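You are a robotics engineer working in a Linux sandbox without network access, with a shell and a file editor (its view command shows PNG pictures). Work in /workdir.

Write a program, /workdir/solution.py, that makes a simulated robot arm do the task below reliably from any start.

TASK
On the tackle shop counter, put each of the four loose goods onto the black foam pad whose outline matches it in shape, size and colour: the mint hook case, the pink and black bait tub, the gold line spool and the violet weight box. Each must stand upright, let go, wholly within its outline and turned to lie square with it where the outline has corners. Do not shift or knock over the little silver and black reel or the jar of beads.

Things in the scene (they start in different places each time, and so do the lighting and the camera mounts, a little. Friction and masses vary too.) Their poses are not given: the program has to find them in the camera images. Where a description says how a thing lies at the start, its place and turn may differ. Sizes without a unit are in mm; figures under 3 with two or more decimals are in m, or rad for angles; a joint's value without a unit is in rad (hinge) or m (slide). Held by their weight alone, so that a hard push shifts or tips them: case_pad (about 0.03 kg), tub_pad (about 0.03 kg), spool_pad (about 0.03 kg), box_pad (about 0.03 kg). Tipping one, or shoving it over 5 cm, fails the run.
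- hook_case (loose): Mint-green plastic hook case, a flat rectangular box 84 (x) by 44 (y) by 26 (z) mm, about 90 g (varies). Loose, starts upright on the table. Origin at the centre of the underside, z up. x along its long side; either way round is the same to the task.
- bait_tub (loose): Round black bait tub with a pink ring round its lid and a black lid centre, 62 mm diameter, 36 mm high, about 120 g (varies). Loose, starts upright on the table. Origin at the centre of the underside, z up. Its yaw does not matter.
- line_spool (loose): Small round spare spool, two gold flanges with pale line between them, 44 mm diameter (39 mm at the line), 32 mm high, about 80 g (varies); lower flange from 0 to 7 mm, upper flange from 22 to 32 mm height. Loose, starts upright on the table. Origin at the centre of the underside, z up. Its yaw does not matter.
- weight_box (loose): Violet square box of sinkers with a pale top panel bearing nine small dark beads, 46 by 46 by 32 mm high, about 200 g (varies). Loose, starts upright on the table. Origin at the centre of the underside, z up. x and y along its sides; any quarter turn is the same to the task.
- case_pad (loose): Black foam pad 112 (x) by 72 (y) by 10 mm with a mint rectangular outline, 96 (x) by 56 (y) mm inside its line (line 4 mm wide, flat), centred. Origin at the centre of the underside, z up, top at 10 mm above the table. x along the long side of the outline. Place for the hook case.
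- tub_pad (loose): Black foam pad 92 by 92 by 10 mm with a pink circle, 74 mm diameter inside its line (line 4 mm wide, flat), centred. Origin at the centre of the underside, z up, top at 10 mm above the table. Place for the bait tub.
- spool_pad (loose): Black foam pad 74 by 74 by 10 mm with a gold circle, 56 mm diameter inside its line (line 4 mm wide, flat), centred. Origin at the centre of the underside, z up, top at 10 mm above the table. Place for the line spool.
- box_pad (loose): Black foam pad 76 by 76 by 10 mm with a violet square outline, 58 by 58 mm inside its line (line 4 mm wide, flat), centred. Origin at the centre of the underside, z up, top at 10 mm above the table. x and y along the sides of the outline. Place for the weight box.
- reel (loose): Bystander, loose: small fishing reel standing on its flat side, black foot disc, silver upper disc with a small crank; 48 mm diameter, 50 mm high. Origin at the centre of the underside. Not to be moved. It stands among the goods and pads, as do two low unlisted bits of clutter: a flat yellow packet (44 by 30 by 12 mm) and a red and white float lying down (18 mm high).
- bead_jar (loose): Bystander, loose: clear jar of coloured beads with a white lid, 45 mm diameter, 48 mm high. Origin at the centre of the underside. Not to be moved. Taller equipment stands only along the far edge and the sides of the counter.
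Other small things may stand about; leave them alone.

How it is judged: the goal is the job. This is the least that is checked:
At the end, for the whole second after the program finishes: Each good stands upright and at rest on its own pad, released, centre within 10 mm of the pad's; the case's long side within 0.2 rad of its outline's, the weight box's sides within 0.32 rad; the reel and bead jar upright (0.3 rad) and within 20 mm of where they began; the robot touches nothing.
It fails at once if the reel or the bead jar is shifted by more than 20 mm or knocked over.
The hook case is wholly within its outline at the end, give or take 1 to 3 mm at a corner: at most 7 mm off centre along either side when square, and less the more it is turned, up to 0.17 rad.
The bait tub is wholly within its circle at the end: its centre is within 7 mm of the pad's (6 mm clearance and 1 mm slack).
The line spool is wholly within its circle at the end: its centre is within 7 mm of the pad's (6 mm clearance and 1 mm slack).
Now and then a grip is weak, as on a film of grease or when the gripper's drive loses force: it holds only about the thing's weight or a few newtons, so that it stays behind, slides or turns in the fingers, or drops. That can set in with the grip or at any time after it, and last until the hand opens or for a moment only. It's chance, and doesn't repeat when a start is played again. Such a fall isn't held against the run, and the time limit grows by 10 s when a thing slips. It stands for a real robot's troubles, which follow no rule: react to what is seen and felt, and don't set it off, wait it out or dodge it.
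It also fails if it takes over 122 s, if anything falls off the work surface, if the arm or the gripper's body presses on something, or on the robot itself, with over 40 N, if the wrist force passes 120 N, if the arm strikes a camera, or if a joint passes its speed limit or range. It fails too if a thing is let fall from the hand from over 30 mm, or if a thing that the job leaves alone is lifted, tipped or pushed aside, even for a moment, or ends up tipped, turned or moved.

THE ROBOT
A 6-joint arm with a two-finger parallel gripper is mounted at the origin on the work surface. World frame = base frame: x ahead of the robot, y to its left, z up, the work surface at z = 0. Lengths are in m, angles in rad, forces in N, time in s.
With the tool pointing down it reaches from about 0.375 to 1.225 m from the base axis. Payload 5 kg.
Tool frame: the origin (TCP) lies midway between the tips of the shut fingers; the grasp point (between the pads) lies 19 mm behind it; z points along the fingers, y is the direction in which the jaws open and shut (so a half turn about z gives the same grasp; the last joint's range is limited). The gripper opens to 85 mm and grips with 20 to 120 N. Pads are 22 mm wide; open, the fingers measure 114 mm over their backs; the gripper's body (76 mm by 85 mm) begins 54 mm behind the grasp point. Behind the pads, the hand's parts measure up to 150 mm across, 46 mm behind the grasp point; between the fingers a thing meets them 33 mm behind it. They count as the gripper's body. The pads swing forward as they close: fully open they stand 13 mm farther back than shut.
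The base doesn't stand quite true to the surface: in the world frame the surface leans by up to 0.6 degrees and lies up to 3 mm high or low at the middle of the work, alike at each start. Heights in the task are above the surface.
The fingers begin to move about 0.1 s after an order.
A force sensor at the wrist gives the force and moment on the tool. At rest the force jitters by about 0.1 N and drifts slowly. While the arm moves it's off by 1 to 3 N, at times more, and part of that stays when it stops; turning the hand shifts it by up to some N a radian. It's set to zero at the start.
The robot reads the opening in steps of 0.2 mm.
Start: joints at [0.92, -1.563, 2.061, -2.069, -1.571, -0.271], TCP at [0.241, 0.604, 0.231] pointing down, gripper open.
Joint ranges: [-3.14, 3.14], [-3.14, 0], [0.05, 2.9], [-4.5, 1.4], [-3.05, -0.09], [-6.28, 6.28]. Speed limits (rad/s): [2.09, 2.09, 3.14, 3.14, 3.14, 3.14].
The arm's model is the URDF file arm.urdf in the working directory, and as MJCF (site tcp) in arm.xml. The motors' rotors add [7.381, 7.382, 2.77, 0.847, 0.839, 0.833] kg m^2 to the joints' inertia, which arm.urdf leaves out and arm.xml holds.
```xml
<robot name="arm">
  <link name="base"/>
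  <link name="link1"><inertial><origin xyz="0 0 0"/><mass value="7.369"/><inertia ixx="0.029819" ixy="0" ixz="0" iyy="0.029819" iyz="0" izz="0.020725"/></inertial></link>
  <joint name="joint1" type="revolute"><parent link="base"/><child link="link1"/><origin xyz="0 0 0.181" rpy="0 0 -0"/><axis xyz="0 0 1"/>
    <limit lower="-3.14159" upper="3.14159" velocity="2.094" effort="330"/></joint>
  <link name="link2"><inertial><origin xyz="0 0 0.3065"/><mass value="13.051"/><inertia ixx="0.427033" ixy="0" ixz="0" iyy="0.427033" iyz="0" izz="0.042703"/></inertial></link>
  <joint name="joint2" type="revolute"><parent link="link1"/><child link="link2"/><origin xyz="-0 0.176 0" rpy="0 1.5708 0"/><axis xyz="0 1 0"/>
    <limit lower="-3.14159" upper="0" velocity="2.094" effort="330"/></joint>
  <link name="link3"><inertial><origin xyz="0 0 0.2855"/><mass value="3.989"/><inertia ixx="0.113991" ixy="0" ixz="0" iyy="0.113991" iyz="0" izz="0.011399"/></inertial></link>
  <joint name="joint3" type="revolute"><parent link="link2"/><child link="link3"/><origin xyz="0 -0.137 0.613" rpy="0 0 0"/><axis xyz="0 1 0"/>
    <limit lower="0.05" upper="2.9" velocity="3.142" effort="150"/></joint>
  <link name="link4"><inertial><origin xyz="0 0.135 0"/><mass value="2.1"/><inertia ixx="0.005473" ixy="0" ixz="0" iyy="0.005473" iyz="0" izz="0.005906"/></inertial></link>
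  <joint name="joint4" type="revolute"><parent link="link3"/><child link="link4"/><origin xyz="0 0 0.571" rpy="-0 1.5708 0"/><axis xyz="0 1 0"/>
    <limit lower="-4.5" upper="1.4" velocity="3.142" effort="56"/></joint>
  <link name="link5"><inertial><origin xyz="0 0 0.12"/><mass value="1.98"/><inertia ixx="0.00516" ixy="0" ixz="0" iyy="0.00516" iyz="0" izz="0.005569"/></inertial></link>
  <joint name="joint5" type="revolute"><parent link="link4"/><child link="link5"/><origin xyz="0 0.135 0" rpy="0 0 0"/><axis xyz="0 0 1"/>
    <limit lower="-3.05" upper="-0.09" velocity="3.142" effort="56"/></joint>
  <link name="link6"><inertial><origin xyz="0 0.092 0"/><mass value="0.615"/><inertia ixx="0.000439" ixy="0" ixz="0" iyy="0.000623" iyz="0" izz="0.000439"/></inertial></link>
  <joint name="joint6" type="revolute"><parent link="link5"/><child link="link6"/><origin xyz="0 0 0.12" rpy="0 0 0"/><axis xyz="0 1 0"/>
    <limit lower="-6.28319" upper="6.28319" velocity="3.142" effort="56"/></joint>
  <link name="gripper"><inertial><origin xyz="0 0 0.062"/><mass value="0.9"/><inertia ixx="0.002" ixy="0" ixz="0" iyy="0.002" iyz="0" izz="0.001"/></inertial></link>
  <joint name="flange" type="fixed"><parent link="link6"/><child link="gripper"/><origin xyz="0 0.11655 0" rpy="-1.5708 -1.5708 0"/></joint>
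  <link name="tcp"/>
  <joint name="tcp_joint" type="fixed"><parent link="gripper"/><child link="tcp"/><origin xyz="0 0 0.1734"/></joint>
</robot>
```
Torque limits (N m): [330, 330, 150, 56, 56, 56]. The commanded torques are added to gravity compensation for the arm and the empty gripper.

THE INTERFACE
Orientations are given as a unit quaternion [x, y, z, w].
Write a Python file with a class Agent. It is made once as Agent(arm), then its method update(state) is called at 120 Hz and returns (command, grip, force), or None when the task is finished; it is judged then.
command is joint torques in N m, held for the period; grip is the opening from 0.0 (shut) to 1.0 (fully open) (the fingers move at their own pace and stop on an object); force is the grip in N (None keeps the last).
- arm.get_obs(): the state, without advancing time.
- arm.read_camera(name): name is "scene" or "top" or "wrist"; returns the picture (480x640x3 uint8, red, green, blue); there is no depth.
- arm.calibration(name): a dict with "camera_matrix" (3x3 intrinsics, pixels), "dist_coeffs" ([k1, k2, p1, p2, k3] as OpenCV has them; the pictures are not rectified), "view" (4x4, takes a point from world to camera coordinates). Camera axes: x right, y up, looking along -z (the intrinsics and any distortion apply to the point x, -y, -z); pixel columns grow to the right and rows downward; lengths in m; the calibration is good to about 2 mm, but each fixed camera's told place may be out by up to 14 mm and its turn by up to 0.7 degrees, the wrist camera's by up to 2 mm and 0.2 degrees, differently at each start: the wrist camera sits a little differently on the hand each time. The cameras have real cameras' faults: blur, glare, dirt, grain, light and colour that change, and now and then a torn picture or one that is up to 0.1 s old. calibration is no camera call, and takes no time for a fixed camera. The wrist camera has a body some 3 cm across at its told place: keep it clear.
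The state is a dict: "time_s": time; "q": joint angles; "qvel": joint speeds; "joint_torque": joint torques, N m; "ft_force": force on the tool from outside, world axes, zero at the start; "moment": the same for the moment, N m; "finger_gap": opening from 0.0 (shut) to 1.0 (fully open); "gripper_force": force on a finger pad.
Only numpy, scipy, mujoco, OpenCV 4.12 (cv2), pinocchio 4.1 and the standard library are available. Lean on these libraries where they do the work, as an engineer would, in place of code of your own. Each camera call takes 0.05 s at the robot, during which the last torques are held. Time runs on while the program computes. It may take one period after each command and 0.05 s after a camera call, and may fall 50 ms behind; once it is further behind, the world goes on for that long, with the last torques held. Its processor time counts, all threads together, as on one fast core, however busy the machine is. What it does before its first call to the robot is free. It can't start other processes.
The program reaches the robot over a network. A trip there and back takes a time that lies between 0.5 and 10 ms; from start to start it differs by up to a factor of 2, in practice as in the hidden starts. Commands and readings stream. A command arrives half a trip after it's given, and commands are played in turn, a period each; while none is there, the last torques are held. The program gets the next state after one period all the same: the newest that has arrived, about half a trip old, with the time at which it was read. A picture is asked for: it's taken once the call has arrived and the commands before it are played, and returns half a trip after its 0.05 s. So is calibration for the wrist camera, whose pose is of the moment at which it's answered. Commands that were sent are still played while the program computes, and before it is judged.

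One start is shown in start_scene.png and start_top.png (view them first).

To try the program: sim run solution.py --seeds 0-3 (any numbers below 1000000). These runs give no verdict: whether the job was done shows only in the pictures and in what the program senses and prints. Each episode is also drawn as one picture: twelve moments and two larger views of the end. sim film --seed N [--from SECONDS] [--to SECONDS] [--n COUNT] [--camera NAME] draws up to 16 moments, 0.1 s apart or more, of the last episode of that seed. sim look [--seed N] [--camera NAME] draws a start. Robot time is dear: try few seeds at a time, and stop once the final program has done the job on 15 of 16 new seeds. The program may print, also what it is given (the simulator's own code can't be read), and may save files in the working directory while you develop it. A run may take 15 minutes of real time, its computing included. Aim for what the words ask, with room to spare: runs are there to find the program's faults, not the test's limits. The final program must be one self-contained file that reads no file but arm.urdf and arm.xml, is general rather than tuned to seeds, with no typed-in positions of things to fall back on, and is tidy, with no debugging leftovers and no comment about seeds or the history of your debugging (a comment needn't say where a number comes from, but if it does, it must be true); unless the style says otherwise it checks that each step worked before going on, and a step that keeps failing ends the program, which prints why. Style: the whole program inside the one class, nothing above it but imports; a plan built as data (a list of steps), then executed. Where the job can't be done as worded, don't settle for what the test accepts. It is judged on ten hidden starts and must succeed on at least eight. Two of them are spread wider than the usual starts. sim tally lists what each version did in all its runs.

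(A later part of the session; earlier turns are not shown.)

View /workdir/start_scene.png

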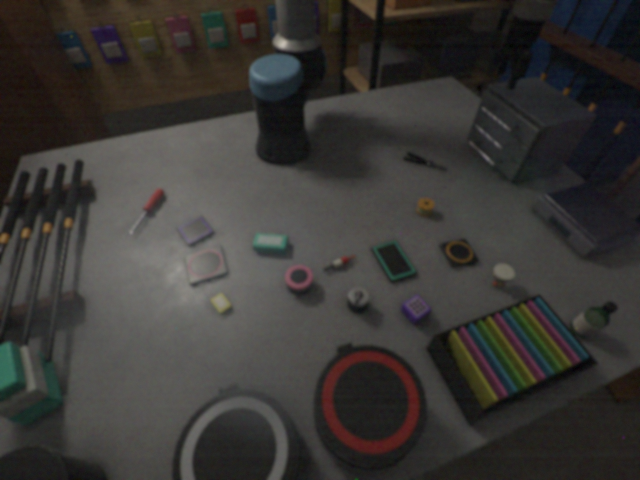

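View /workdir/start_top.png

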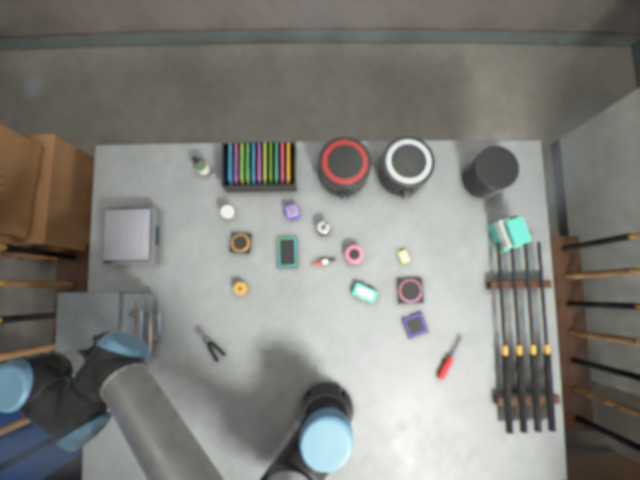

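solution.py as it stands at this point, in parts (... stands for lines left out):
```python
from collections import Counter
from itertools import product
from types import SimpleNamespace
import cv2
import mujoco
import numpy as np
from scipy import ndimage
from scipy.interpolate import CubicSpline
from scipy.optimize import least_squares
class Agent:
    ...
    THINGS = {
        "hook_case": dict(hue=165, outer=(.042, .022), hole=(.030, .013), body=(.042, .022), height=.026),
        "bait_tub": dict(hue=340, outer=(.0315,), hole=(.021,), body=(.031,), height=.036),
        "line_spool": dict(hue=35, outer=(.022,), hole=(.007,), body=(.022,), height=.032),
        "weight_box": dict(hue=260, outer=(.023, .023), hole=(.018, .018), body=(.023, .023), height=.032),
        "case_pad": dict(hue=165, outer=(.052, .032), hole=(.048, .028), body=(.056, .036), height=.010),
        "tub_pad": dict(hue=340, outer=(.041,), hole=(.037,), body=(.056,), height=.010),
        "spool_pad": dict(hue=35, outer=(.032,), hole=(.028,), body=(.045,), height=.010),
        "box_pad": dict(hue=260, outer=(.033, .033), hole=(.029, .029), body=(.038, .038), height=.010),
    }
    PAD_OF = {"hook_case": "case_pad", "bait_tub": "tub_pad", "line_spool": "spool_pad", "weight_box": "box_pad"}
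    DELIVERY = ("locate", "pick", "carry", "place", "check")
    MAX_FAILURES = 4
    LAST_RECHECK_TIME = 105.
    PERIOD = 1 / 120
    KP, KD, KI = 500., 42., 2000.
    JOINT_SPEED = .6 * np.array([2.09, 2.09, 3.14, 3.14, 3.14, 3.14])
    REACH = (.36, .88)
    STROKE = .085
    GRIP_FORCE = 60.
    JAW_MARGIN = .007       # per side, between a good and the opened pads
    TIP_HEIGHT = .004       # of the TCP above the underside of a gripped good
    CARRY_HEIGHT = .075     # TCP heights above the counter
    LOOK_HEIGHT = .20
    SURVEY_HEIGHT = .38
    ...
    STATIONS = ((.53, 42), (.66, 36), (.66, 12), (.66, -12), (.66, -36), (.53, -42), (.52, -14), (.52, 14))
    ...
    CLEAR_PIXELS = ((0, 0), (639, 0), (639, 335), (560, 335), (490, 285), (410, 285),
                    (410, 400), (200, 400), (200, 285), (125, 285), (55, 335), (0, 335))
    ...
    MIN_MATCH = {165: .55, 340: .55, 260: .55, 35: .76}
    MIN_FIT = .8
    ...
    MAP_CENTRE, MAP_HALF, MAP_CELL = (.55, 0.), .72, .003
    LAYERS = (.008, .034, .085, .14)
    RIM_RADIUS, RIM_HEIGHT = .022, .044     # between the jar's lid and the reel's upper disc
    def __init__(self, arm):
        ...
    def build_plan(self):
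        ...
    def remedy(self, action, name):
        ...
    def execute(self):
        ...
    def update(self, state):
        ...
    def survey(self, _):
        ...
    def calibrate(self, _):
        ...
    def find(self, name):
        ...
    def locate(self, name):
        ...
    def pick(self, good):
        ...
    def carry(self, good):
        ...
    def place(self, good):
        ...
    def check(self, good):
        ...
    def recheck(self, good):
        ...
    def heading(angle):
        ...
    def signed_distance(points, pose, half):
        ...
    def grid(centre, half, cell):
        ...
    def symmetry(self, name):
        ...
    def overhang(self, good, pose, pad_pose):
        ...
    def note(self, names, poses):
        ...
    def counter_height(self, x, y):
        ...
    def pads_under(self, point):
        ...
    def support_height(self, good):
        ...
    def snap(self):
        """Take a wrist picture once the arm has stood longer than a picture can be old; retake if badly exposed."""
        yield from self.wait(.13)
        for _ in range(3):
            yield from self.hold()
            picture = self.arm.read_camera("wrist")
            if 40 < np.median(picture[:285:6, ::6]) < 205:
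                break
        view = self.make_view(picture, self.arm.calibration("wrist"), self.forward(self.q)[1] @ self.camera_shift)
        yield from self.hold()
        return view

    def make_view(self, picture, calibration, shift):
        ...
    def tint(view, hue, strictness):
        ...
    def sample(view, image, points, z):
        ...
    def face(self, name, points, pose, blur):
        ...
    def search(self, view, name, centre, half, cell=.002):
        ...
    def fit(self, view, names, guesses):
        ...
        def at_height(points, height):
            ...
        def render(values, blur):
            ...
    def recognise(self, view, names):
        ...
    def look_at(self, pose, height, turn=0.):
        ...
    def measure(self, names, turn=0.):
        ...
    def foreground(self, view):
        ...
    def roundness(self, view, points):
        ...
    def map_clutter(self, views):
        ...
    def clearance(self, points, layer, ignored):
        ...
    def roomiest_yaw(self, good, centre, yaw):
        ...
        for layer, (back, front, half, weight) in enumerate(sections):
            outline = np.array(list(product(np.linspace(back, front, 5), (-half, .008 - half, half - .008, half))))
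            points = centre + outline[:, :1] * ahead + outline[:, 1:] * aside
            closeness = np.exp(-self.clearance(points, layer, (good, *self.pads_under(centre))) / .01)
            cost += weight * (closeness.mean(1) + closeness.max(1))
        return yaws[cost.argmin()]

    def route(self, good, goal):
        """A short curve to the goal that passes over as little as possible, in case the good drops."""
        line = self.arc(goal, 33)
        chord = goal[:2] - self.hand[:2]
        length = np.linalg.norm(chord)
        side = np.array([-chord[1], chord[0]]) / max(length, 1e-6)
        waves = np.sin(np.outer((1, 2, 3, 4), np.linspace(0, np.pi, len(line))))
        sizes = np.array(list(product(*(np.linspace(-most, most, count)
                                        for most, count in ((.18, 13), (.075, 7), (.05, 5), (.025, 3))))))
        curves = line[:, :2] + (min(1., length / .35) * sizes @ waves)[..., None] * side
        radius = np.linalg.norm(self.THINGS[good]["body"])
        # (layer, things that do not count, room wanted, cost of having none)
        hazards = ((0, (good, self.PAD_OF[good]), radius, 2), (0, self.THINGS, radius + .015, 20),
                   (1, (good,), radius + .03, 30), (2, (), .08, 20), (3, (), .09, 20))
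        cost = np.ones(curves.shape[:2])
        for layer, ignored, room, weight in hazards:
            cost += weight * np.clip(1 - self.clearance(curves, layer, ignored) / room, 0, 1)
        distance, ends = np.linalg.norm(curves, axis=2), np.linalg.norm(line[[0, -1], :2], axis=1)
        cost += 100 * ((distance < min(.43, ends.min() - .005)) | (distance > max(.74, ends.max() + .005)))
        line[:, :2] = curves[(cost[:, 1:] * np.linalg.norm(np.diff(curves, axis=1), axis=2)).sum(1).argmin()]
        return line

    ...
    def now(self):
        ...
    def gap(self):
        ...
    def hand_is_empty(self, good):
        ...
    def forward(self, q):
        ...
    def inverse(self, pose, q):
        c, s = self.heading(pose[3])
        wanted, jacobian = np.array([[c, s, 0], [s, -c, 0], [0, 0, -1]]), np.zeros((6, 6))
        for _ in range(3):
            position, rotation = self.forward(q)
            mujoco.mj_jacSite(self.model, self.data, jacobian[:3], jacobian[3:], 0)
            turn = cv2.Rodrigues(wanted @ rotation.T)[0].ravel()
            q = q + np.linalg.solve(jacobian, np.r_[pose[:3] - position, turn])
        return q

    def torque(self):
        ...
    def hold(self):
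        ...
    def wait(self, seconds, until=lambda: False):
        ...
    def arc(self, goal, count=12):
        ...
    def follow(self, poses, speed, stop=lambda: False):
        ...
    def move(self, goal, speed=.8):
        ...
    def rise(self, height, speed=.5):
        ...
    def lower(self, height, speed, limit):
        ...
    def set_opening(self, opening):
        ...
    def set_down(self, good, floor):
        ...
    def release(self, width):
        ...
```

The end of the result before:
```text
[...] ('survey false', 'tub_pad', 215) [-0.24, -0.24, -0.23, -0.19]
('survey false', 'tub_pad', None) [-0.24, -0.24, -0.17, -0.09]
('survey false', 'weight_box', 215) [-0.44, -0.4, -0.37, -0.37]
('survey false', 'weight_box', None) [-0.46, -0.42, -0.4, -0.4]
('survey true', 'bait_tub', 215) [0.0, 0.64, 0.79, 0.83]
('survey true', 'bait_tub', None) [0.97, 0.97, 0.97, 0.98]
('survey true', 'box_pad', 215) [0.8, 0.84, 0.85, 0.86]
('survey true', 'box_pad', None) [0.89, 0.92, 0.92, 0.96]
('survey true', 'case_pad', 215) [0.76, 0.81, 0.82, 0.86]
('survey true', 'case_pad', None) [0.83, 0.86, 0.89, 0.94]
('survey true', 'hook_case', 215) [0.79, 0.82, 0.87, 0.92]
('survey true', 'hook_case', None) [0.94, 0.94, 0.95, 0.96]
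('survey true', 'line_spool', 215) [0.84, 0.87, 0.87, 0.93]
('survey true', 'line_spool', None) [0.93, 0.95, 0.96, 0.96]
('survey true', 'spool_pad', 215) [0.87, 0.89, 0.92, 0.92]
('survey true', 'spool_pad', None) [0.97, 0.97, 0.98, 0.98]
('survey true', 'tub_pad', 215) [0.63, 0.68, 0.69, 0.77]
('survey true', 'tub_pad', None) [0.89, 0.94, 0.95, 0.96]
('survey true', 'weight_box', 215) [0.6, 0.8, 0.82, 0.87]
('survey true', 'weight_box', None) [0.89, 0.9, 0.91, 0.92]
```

```bash
cd /workdir; python -c "
import pickle,glob,numpy as np
for f in sorted(glob.glob('dev/data/r_*')): print([int(np.median(p[2][:285])) for p in pickle.load(open(f,'rb'))['pics']])"
mkdir -p dev/looks; time for s in $(seq 20 67); do p=$(sim look --seed $s --camera wrist | sed 's/picture: //'); cp $p dev/looks/w$s.png; done; python -c "
import cv2,numpy as np
ims=[]
for s in range(20,68):
    im=cv2.imread(f'dev/looks/w{s}.png');m=np.median(im[:285]);im=cv2.resize(im,(240,180),interpolation=cv2.INTER_AREA);cv2.putText(im,f'{s} {m:.0f}',(5,170),0,.5,(0,255,255));ims.append(im)
cv2.imwrite('dev/m.png',np.vstack([np.hstack(ims[i:i+8]) for i in range(0,48,8)]))"
```

View /workdir/dev/m.png

```text
[125, 121, 99, 125, 151, 103, 153, 165, 133, 206, 161, 184, 137, 137, 123, 122, 152, 130, 123, 155, 107, 129, 158, 128, 131, 131, 236, 125, 125, 126, 126, 126, 185, 124, 124, 127, 208, 129, 124, 162, 112, 136, 131, 110, 129]
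[126, 124, 122, 115, 109, 106, 125, 156, 115, 129, 159, 105, 118, 118, 91, 115, 118, 118, 126, 126, 125, 125, 125, 125, 126, 85, 126, 126, 122, 125, 125, 86, 128, 166, 125, 125, 117, 117, 98, 93, 125, 125]
[204, 186, 162, 183, 178, 185, 189, 144, 194, 133, 255, 168, 216, 194, 146, 185, 185, 124, 188, 161, 196, 194, 169, 194, 194, 104, 190, 161, 156, 187, 176, 193, 193, 193, 167, 185, 195, 189, 189, 185, 185, 189, 189, 160, 194]
[94, 92, 94, 89, 92, 134, 114, 96, 101, 101, 100, 100, 85, 95, 92, 99, 92, 92, 98, 98, 88, 88, 97, 97, 102, 101, 61, 95, 111, 111, 91, 99, 101, 109, 99, 99, 93, 93, 98, 98, 100, 100]
[116, 111, 114, 110, 140, 125, 115, 141, 139, 116, 113, 113, 112, 119, 120, 91, 98, 115, 117, 117, 112, 108, 117, 131, 120, 120, 133, 86, 119, 109, 153, 121, 97, 110, 89, 110, 89, 125, 117, 116, 116, 117, 127, 119, 119]

real	7m48.549s
user	0m4.033s
sys	0m1.210s
```

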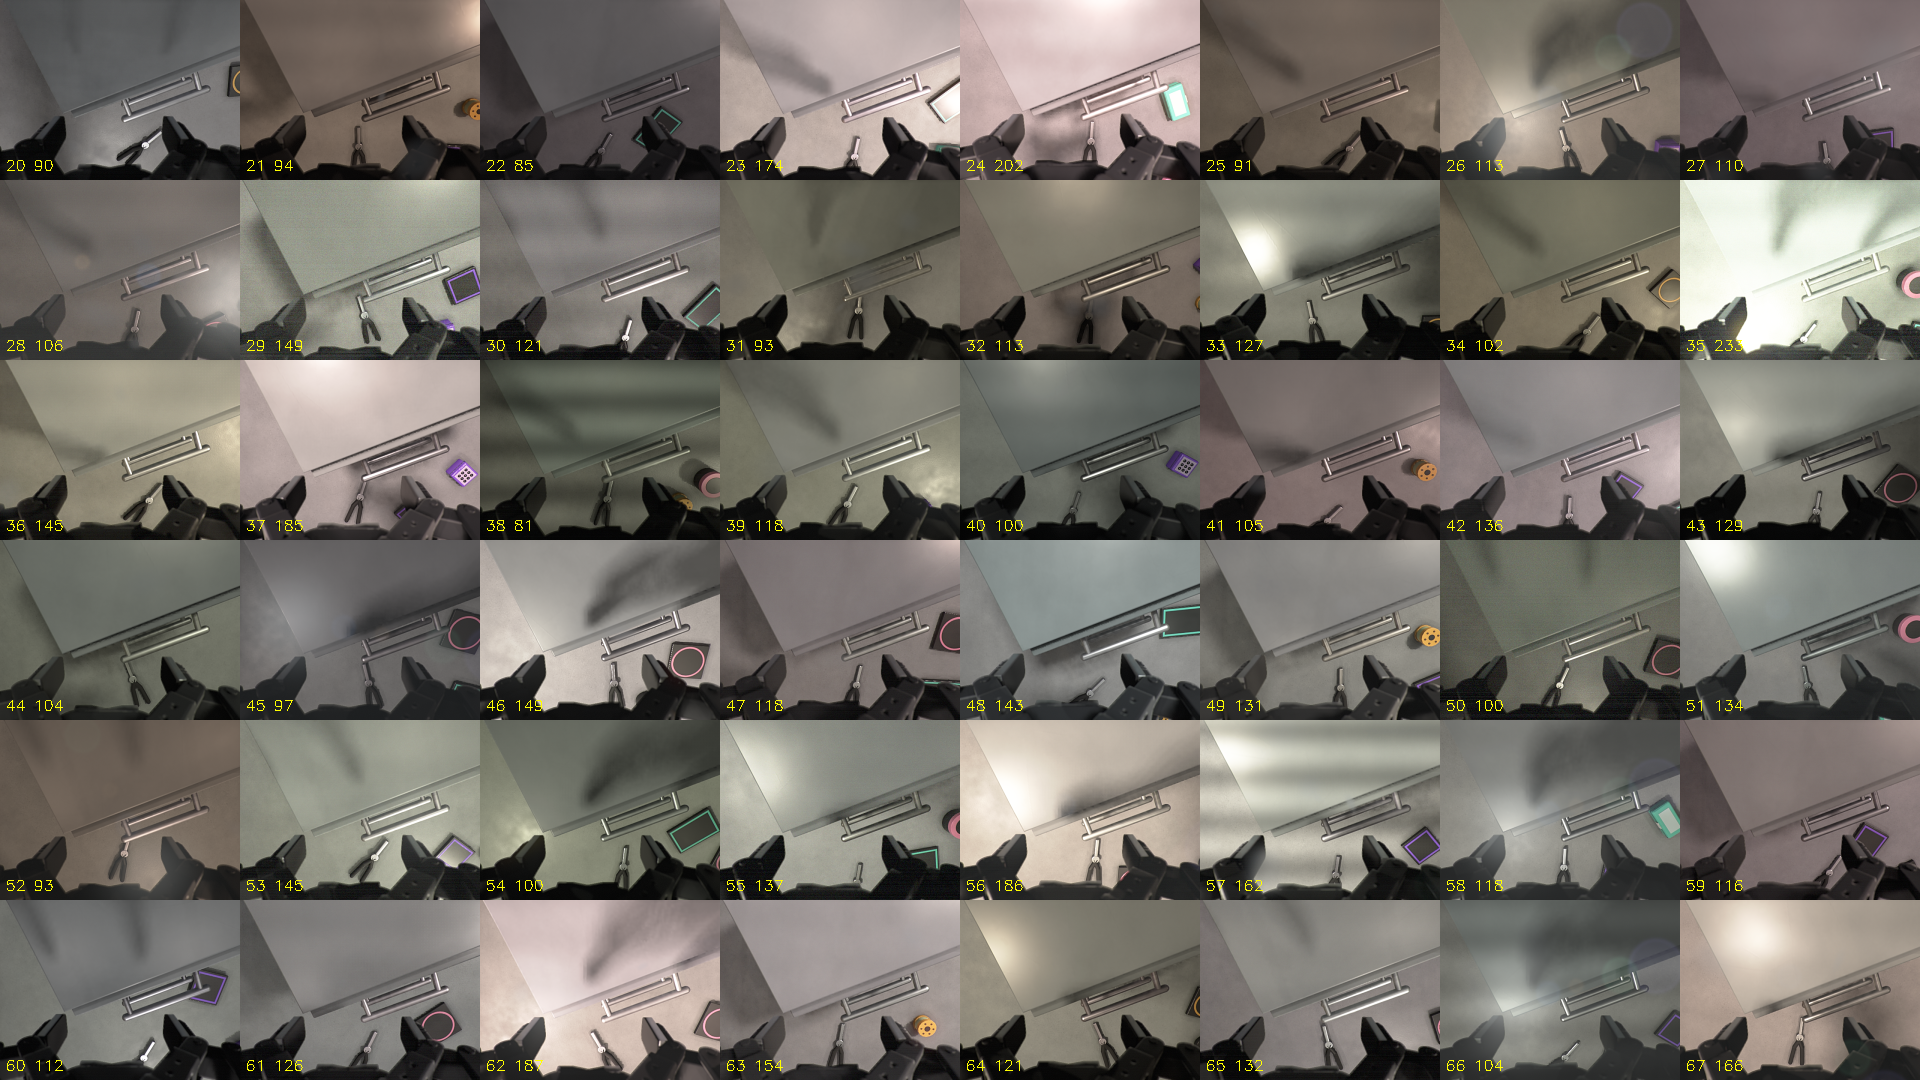

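```bash
cd /workdir; cat > dev/ed6.py <<'E'
s=open('solution.py').read()
def between(a,b,new):
    global s
    i=s.index(a);j=s.index(b,i);s=s[:i]+new+s[j:]
between('        for _ in range(3):\n            yield from self.hold()','        view = self.make_view','''        pictures, faults = [], []
        while len(pictures) < 3 and min(faults, default=np.inf) > 70:
            yield from self.hold()
            pictures.append(self.arm.read_camera("wrist"))
            faults.append(abs(np.median(pictures[-1][:285:6, ::6]) - 120))
        picture = pictures[np.argmin(faults)]
''')
open('solution.py','w').write(s)
w=open('dev/wrap.txt').read()
w=w.replace("    def route(","""    def roomiest_yaw(s,g,c,y):
        r=super().roomiest_yaw(g,c,y);j=s.THINGS[g]['body'][-1]+.007;o=[]
        for l,(b,f,h) in enumerate(((-.012,.012,j+.015),(-.018,.018,j+.028),(-.038,.038,.075),(-.04,.09,.045))):
            P=np.array(list(product(np.linspace(b,f,5),(-h,h))));o.append(round(1e3*s.clearance(c+P[:,:1]*s.heading(r)+P[:,1:]*s.heading(r+np.pi/2),l,(g,*s.pads_under(c))).min()))
        if min(o)<12: print('   tight',s.cur,o,np.array(c)*1e3)
        return r
    def route(""")
open('dev/wrap.txt','w').write(w)
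E
python dev/ed6.py; cat solution.py dev/wrap.txt > dev/logged.py; time sim run dev/logged.py --seeds 23,24,35,57,60,48,22,38 | grep -v drawn; sim tally | tail -2
```

```text
seed 23: ran (77.41 s, 0.42 s of it while the program computed)
  peaks (forces smoothed over 0.04 s; joint_speed as a share of its limit): {'wrist_N': 13.27, 'joint_speed': 0.6}
  printed:
    10.0 survey counter 
       15.3 poor fit ['box_pad'] pic 11
    16.4 calibrate camera (array([ 1.2, -3.1,  0. ]), [-1.1, 1.6, 6.3, 6.6])
    24.6 pick hook_case gap 42.5 F 61 tip 4.0
    28.1 place hook_case felt True at 6.4 above goal (v 0.025)
    29.2 check hook_case (array([ 0.2, -0.2, 21.4]), 'overhang 0.3')
    35.0 pick bait_tub gap 60.2 F 65 tip 4.0
    38.7 place bait_tub felt True at 6.7 above goal (v 0.025)
    40.2 check bait_tub (array([ 0.4,  0.1, 36.2]), 'overhang 0.4')
    50.5 pick line_spool gap 41.8 F 61 tip 4.0
    54.5 place line_spool felt True at 6.4 above goal (v 0.025)
    57.2 check line_spool (array([-0.8, -0.2, 31.3]), 'overhang 0.8')
    63.1 pick weight_box gap 44.8 F 62 tip 4.0
    67.7 place weight_box felt True at 6.8 above goal (v 0.025)
    70.4 check weight_box (array([ 1. , -0.2, 29.1]), 'overhang 0.8')
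    72.4 check hook_case (array([ 0.2, -0.2, 21.2]), 'overhang 0.3')
    73.7 check bait_tub (array([ 0.4,  0.1, 36.2]), 'overhang 0.4')
    76.1 check line_spool (array([-0.8, -0.2, 30.1]), 'overhang 0.8')
    76.1 s: all four goods are on their pads.
    dev/data/r_1799226543.24.pkl
seed 24: stopped at 127.47 s: the program stopped with an error, or used up its computing time (127.47 s, 3.05 s of it while the program computed)
  peaks (forces smoothed over 0.04 s; joint_speed as a share of its limit): {'wrist_N': 25.26, 'joint_speed': 1.07}
  printed:
    Traceback (most recent call last):
      File "/workdir/dev/logged.py", line 771, in update
        pickle.dump(dict(L=np.array(s.L),pics=s.pics,ev=s.ev,clutter=s.clutter,poses=getattr(s,'p0',None)),open(f,'wb'))
        ~~~~~~~~~~~^^^^^^^^^^^^^^^^^^^^^^^^^^^^^^^^^^^^^^^^^^^^^^^^^^^^^^^^^^^^^^^^^^^^^^^^^^^^^^^^^^^^^^^^^^^^^^^^^^^^^
    OSError: [Errno 27] File too large
    10.3 survey counter 
    15.1 calibrate camera (array([-1.5, -0.8,  0. ]), [0.1, 1.1, 2.8, 4.4])
    26.0 pick hook_case gap 0.0 F 0 tip 4.0
    26.0 s: pick hook_case failed: it slipped out of the fingers
    35.0 pick hook_case gap 42.5 F 63 tip 4.0
    41.1 place hook_case felt True at 7.3 above goal (v 0.025)
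    42.6 check hook_case (array([ 0.6,  0.1, 25.1]), 'overhang 0.6')
    51.1 pick bait_tub gap 60.2 F 65 tip 4.0
    57.7 place bait_tub felt True at 5.6 above goal (v 0.025)
    59.5 check bait_tub (array([-0.5, -1. , 35.5]), 'overhang 1.2')
    66.4 pick line_spool gap 41.8 F 61 tip 4.0
    70.7 place line_spool felt True at 6.7 above goal (v 0.025)
    72.6 check line_spool (array([ 1.4,  0.7, 34.4]), 'overhang 1.6')
       75.5 poor fit ['box_pad'] pic 39
    76.1 locate box_pad 
    76.1 s: locate box_pad failed: it is not seen clearly
    77.2 find box_pad 
       80.0 poor fit ['box_pad'] pic 46
    80.7 locate box_pad 
    80.7 s: locate box_pad failed: it is not seen clearly
    81.7 find box_pad 
    88.4 pick weight_box gap 44.8 F 63 tip 4.0
    93.4 place weight_box felt True at 6.0 above goal (v 0.025)
    95.5 check weight_box (array([ 0.2,  0.1, 32.4]), 'overhang 0.3')
       97.3 poor fit ['hook_case', 'case_pad'] pic 58
       97.9 poor fit ['hook_case', 'case_pad'] pic 59
       98.3 poor fit ['hook_case', 'case_pad'] pic 60
    98.3 check hook_case (array([ -6.3, -11.1,  24.6]), 'overhang 13.7')
    98.3 s: recheck hook_case failed: it is not seen upright on its pad
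       98.9 poor fit ['hook_case', 'case_pad'] pic 61
       99.5 poor fit ['hook_case', 'case_pad'] pic 62
       99.7 poor fit ['hook_case', 'case_pad'] pic 62
       100.7 poor fit ['hook_case', 'case_pad'] pic 63
       100.9 poor fit ['hook_case', 'case_pad'] pic 63
       102.5 poor fit ['hook_case', 'case_pad'] pic 64
       103.7 poor fit ['hook_case', 'case_pad'] pic 65
       103.8 poor fit ['hook_case', 'case_pad'] pic 65
       105.1 poor fit ['hook_case', 'case_pad'] pic 66
       105.2 poor fit ['hook_case', 'case_pad'] pic 66
    106.5 locate hook_case 
    106.5 s: locate hook_case failed: it is not seen clearly
    107.5 find hook_case 
    107.5 s: find hook_case failed: it is not seen standing upright nearby
       117.5 poor fit ['tub_pad'] pic 75
       117.5 poor fit ['box_pad'] pic 75
    117.9 survey counter 
       118.9 poor fit ['hook_case', 'case_pad'] pic 76
    123.2 pick hook_case gap 42.5 F 61 tip 4.0
       tight ('carry', 'hook_case') [2, 41, 98, 123] [417.1  61.8]
    126.1 place hook_case felt True at 6.2 above goal (v 0.025)
    127.5 check hook_case (array([-2.1, -2.3, 19.5]), 'overhang 3.0')
    127.5 s: all four goods are on their pads.
    dev/data/r_1799226820.43.pkl
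seed 35: ran (77.33 s, 0.29 s of it while the program computed)
  peaks (forces smoothed over 0.04 s; joint_speed as a share of its limit): {'wrist_N': 14.62, 'joint_speed': 0.6}
  printed:
    10.0 survey counter 
    15.1 calibrate camera (array([ 1.7, -2.5,  0. ]), [-1.2, 3.6, 3.9, 2.2])
    23.9 pick hook_case gap 42.5 F 61 tip 4.0
    27.2 place hook_case felt True at 6.3 above goal (v 0.025)
    29.7 check hook_case (array([-0.2, -0.1, 20.8]), 'overhang 0.2')
    37.0 pick bait_tub gap 60.2 F 65 tip 4.0
    43.4 place bait_tub felt True at 7.9 above goal (v 0.025)
    45.6 check bait_tub (array([ 0. ,  0.3, 35.2]), 'overhang 0.3')
    51.9 pick line_spool gap 41.8 F 61 tip 4.0
    57.3 place line_spool felt True at 7.0 above goal (v 0.025)
    58.7 check line_spool (array([-0.2, -0.1, 32.3]), 'overhang 0.2')
    65.8 pick weight_box gap 44.8 F 63 tip 4.0
    69.9 place weight_box felt True at 6.0 above goal (v 0.025)
    70.8 check weight_box (array([-0. , -0.2, 26.3]), 'overhang 0.3')
    73.1 check hook_case (array([-0.2, -0.1, 20.7]), 'overhang 0.2')
    74.7 check bait_tub (array([ 0.1,  0.3, 34.9]), 'overhang 0.3')
    76.0 check line_spool (array([-0.2, -0.1, 30.2]), 'overhang 0.2')
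    76.0 s: all four goods are on their pads.
    dev/data/r_1799226515.07.pkl
seed 57: ran (72.73 s, 0.32 s of it while the program computed)
  peaks (forces smoothed over 0.04 s; joint_speed as a share of its limit): {'wrist_N': 14.54, 'joint_speed': 0.6}
  printed:
    9.9 survey counter 
    14.9 calibrate camera (array([-0.8, -2.4,  0. ]), [-0.6, -0.7, 6.6, 4.7])
    23.9 pick hook_case gap 42.5 F 61 tip 4.0
    29.3 place hook_case felt True at 6.2 above goal (v 0.025)
    30.5 check hook_case (array([-0.3,  0.4, 18.5]), 'overhang 0.4')
    37.5 pick bait_tub gap 60.2 F 65 tip 4.0
    41.1 place bait_tub felt True at 6.9 above goal (v 0.025)
    42.0 check bait_tub (array([-0.1,  0.1, 34.7]), 'overhang 0.2')
    48.1 pick line_spool gap 41.8 F 61 tip 4.0
    52.3 place line_spool felt True at 6.9 above goal (v 0.025)
    55.3 check line_spool (array([ 0.1,  0.1, 29.1]), 'overhang 0.2')
    61.9 pick weight_box gap 44.8 F 62 tip 4.0
    65.4 place weight_box felt True at 6.2 above goal (v 0.025)
    66.5 check weight_box (array([-0.2,  0.3, 25.6]), 'overhang 0.4')
    67.5 check hook_case (array([-0.2,  0.4, 19.4]), 'overhang 0.4')
    70.1 check bait_tub (array([-0.1,  0.1, 34.7]), 'overhang 0.1')
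    71.4 check line_spool (array([ 0.1,  0.1, 29.4]), 'overhang 0.2')
    71.4 s: all four goods are on their pads.
    dev/data/r_1799226501.68.pkl
seed 60: ran (85.13 s, 0.46 s of it while the program computed)
  peaks (forces smoothed over 0.04 s; joint_speed as a share of its limit): {'wrist_N': 12.29, 'joint_speed': 0.6}
  printed:
    9.9 survey counter 
    14.7 calibrate camera (array([-1.6, -4.1,  0. ]), [-4.9, 0.4, 4.6, 4.7])
    22.7 pick hook_case gap 42.5 F 62 tip 4.0
    28.2 place hook_case felt True at 6.9 above goal (v 0.025)
    31.6 check hook_case (array([ 0.2, -0.3, 20.7]), 'overhang 0.4')
    39.8 pick bait_tub gap 0.0 F 0 tip 4.0
    39.8 s: pick bait_tub failed: it slipped out of the fingers
    48.3 pick bait_tub gap 60.2 F 65 tip 4.0
    53.2 place bait_tub felt True at 6.2 above goal (v 0.025)
    54.1 check bait_tub (array([-0.1,  0.1, 34.6]), 'overhang 0.1')
    60.1 pick line_spool gap 41.8 F 61 tip 4.0
    63.9 place line_spool felt True at 6.6 above goal (v 0.025)
    64.8 check line_spool (array([ 0.3,  0.2, 29.4]), 'overhang 0.3')
    72.4 pick weight_box gap 44.8 F 62 tip 4.0
       tight ('carry', 'weight_box') [100, 256, 0, 15] [423.6 495.9]
    76.3 place weight_box felt True at 6.4 above goal (v 0.025)
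    78.3 check weight_box (array([ 0.1, -0.3, 26.3]), 'overhang 0.3')
    80.6 check hook_case (array([ 0.2, -0.3, 20.6]), 'overhang 0.3')
    82.2 check bait_tub (array([-0.1,  0.1, 34.6]), 'overhang 0.1')
    83.8 check line_spool (array([ 0.3,  0.2, 29.6]), 'overhang 0.3')
    83.8 s: all four goods are on their pads.
    dev/data/r_1799226816.45.pkl
seed 48: ran (80.08 s, 0.47 s of it while the program computed)
  peaks (forces smoothed over 0.04 s; joint_speed as a share of its limit): {'wrist_N': 12.01, 'joint_speed': 0.6}
  printed:
    10.0 survey counter 
    14.9 calibrate camera (array([-2.1, -1.5,  0. ]), [-4.4, -2.5, 2.4, 1.4])
    26.1 pick hook_case gap 42.5 F 62 tip 4.0
       tight ('carry', 'hook_case') [61, 161, 0, 13] [469.4 494.2]
    32.0 place hook_case felt True at 5.8 above goal (v 0.025)
    33.6 check hook_case (array([ 0.4,  0.2, 19.1]), 'overhang 0.4')
    40.4 pick bait_tub gap 60.2 F 65 tip 4.0
    44.7 place bait_tub felt True at 6.0 above goal (v 0.025)
    45.9 check bait_tub (array([ 0.1,  0.2, 34.7]), 'overhang 0.2')
    53.2 pick line_spool gap 41.8 F 61 tip 4.0
    59.5 place line_spool felt True at 7.1 above goal (v 0.025)
    60.4 check line_spool (array([ 0.1, -0. , 29.2]), 'overhang 0.1')
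    68.6 pick weight_box gap 44.8 F 64 tip 4.0
    72.5 place weight_box felt True at 6.2 above goal (v 0.025)
    73.7 check weight_box (array([-0.1, -0. , 26.1]), 'overhang 0.1')
    75.0 check hook_case (array([ 0.4,  0.2, 19.3]), 'overhang 0.4')
    77.2 check bait_tub (array([ 0.1,  0.2, 34.7]), 'overhang 0.2')
    78.7 check line_spool (array([ 0.1, -0. , 29.2]), 'overhang 0.1')
    78.7 s: all four goods are on their pads.
    dev/data/r_1799226806.45.pkl
seed 22: ran (75.51 s, 0.39 s of it while the program computed)
  peaks (forces smoothed over 0.04 s; joint_speed as a share of its limit): {'wrist_N': 12.75, 'joint_speed': 0.6}
  printed:
    9.9 survey counter 
    14.6 calibrate camera (array([ 0.6, -3. ,  0. ]), [-3.6, -0.9, -1.2, 2.8])
       tight ('pick', 'hook_case') [11, 0, 107, 111] [507.4 -22. ]
    23.7 pick hook_case gap 42.5 F 61 tip 4.0
    30.8 place hook_case felt True at 5.8 above goal (v 0.025)
    34.0 check hook_case (array([ 0.3,  0.3, 20.3]), 'overhang 0.5')
    40.0 pick bait_tub gap 60.2 F 65 tip 4.0
    43.5 place bait_tub felt True at 6.2 above goal (v 0.025)
    44.9 check bait_tub (array([ 0.3,  0.2, 34.7]), 'overhang 0.4')
    51.5 pick line_spool gap 41.8 F 61 tip 4.0
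    58.1 place line_spool felt True at 6.2 above goal (v 0.025)
    59.0 check line_spool (array([ 0.4,  0.4, 30.3]), 'overhang 0.6')
    65.2 pick weight_box gap 44.8 F 61 tip 4.0
    68.7 place weight_box felt True at 6.3 above goal (v 0.025)
    69.5 check weight_box (array([ 0. ,  0.5, 26.7]), 'overhang 0.5')
    71.8 check hook_case (array([ 0.3,  0.3, 20.3]), 'overhang 0.5')
    73.1 check bait_tub (array([ 0.3,  0.3, 34.7]), 'overhang 0.4')
    74.2 check line_spool (array([ 0.4,  0.4, 28.8]), 'overhang 0.5')
    74.2 s: all four goods are on their pads.
    dev/data/r_1799226816.36.pkl
seed 38: ran (83.83 s, 0.43 s of it while the program computed)
  peaks (forces smoothed over 0.04 s; joint_speed as a share of its limit): {'wrist_N': 14.1, 'joint_speed': 0.6}
  printed:
    9.9 survey counter 
    14.8 calibrate camera (array([ 1.2, -3.1,  0. ]), [0.1, 3.6, 6.8, 4.0])
       tight ('pick', 'hook_case') [11, 93, 132, 132] [418.7  85.9]
    23.5 pick hook_case gap 42.5 F 61 tip 4.0
    27.6 place hook_case felt True at 6.4 above goal (v 0.025)
    28.5 check hook_case (array([ 0.2,  0.1, 20.1]), 'overhang 0.3')
    34.9 pick bait_tub gap 60.2 F 65 tip 4.0
    40.3 place bait_tub felt True at 14.3 above goal (v 0.025)
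    43.8 check bait_tub (array([ 0.3,  0.1, 34.8]), 'overhang 0.3')
    51.5 pick line_spool gap 41.8 F 61 tip 4.0
       tight ('carry', 'line_spool') [75, 226, 21, 9] [ 420.6 -504.9]
    58.9 place line_spool felt True at 8.0 above goal (v 0.025)
    61.9 check line_spool (array([ 0.4,  0.2, 30.5]), 'overhang 0.5')
    68.6 pick weight_box gap 44.8 F 62 tip 4.0
    74.6 place weight_box felt True at 6.8 above goal (v 0.025)
    77.1 check weight_box (array([ 0.1, -0.1, 26.4]), 'overhang 0.2')
    79.6 check hook_case (array([ 0.2,  0. , 20.7]), 'overhang 0.2')
    81.0 check bait_tub (array([ 0.3,  0.2, 34.3]), 'overhang 0.3')
    82.5 check line_spool (array([ 0.3,  0.3, 29.9]), 'overhang 0.4')
    82.5 s: all four goods are on their pads.
    dev/data/r_1799227097.12.pkl
8 run
version 6, dev/logged.py: 8 runs, on seeds 22-24,35,38,48,57,60; peak wrist force 25 N, highest fall 0 mm, largest shift of a thing to be left alone 0 mm
The program as it stands hasn't run.

real	14m40.711s
user	0m0.077s
sys	0m0.041s
```

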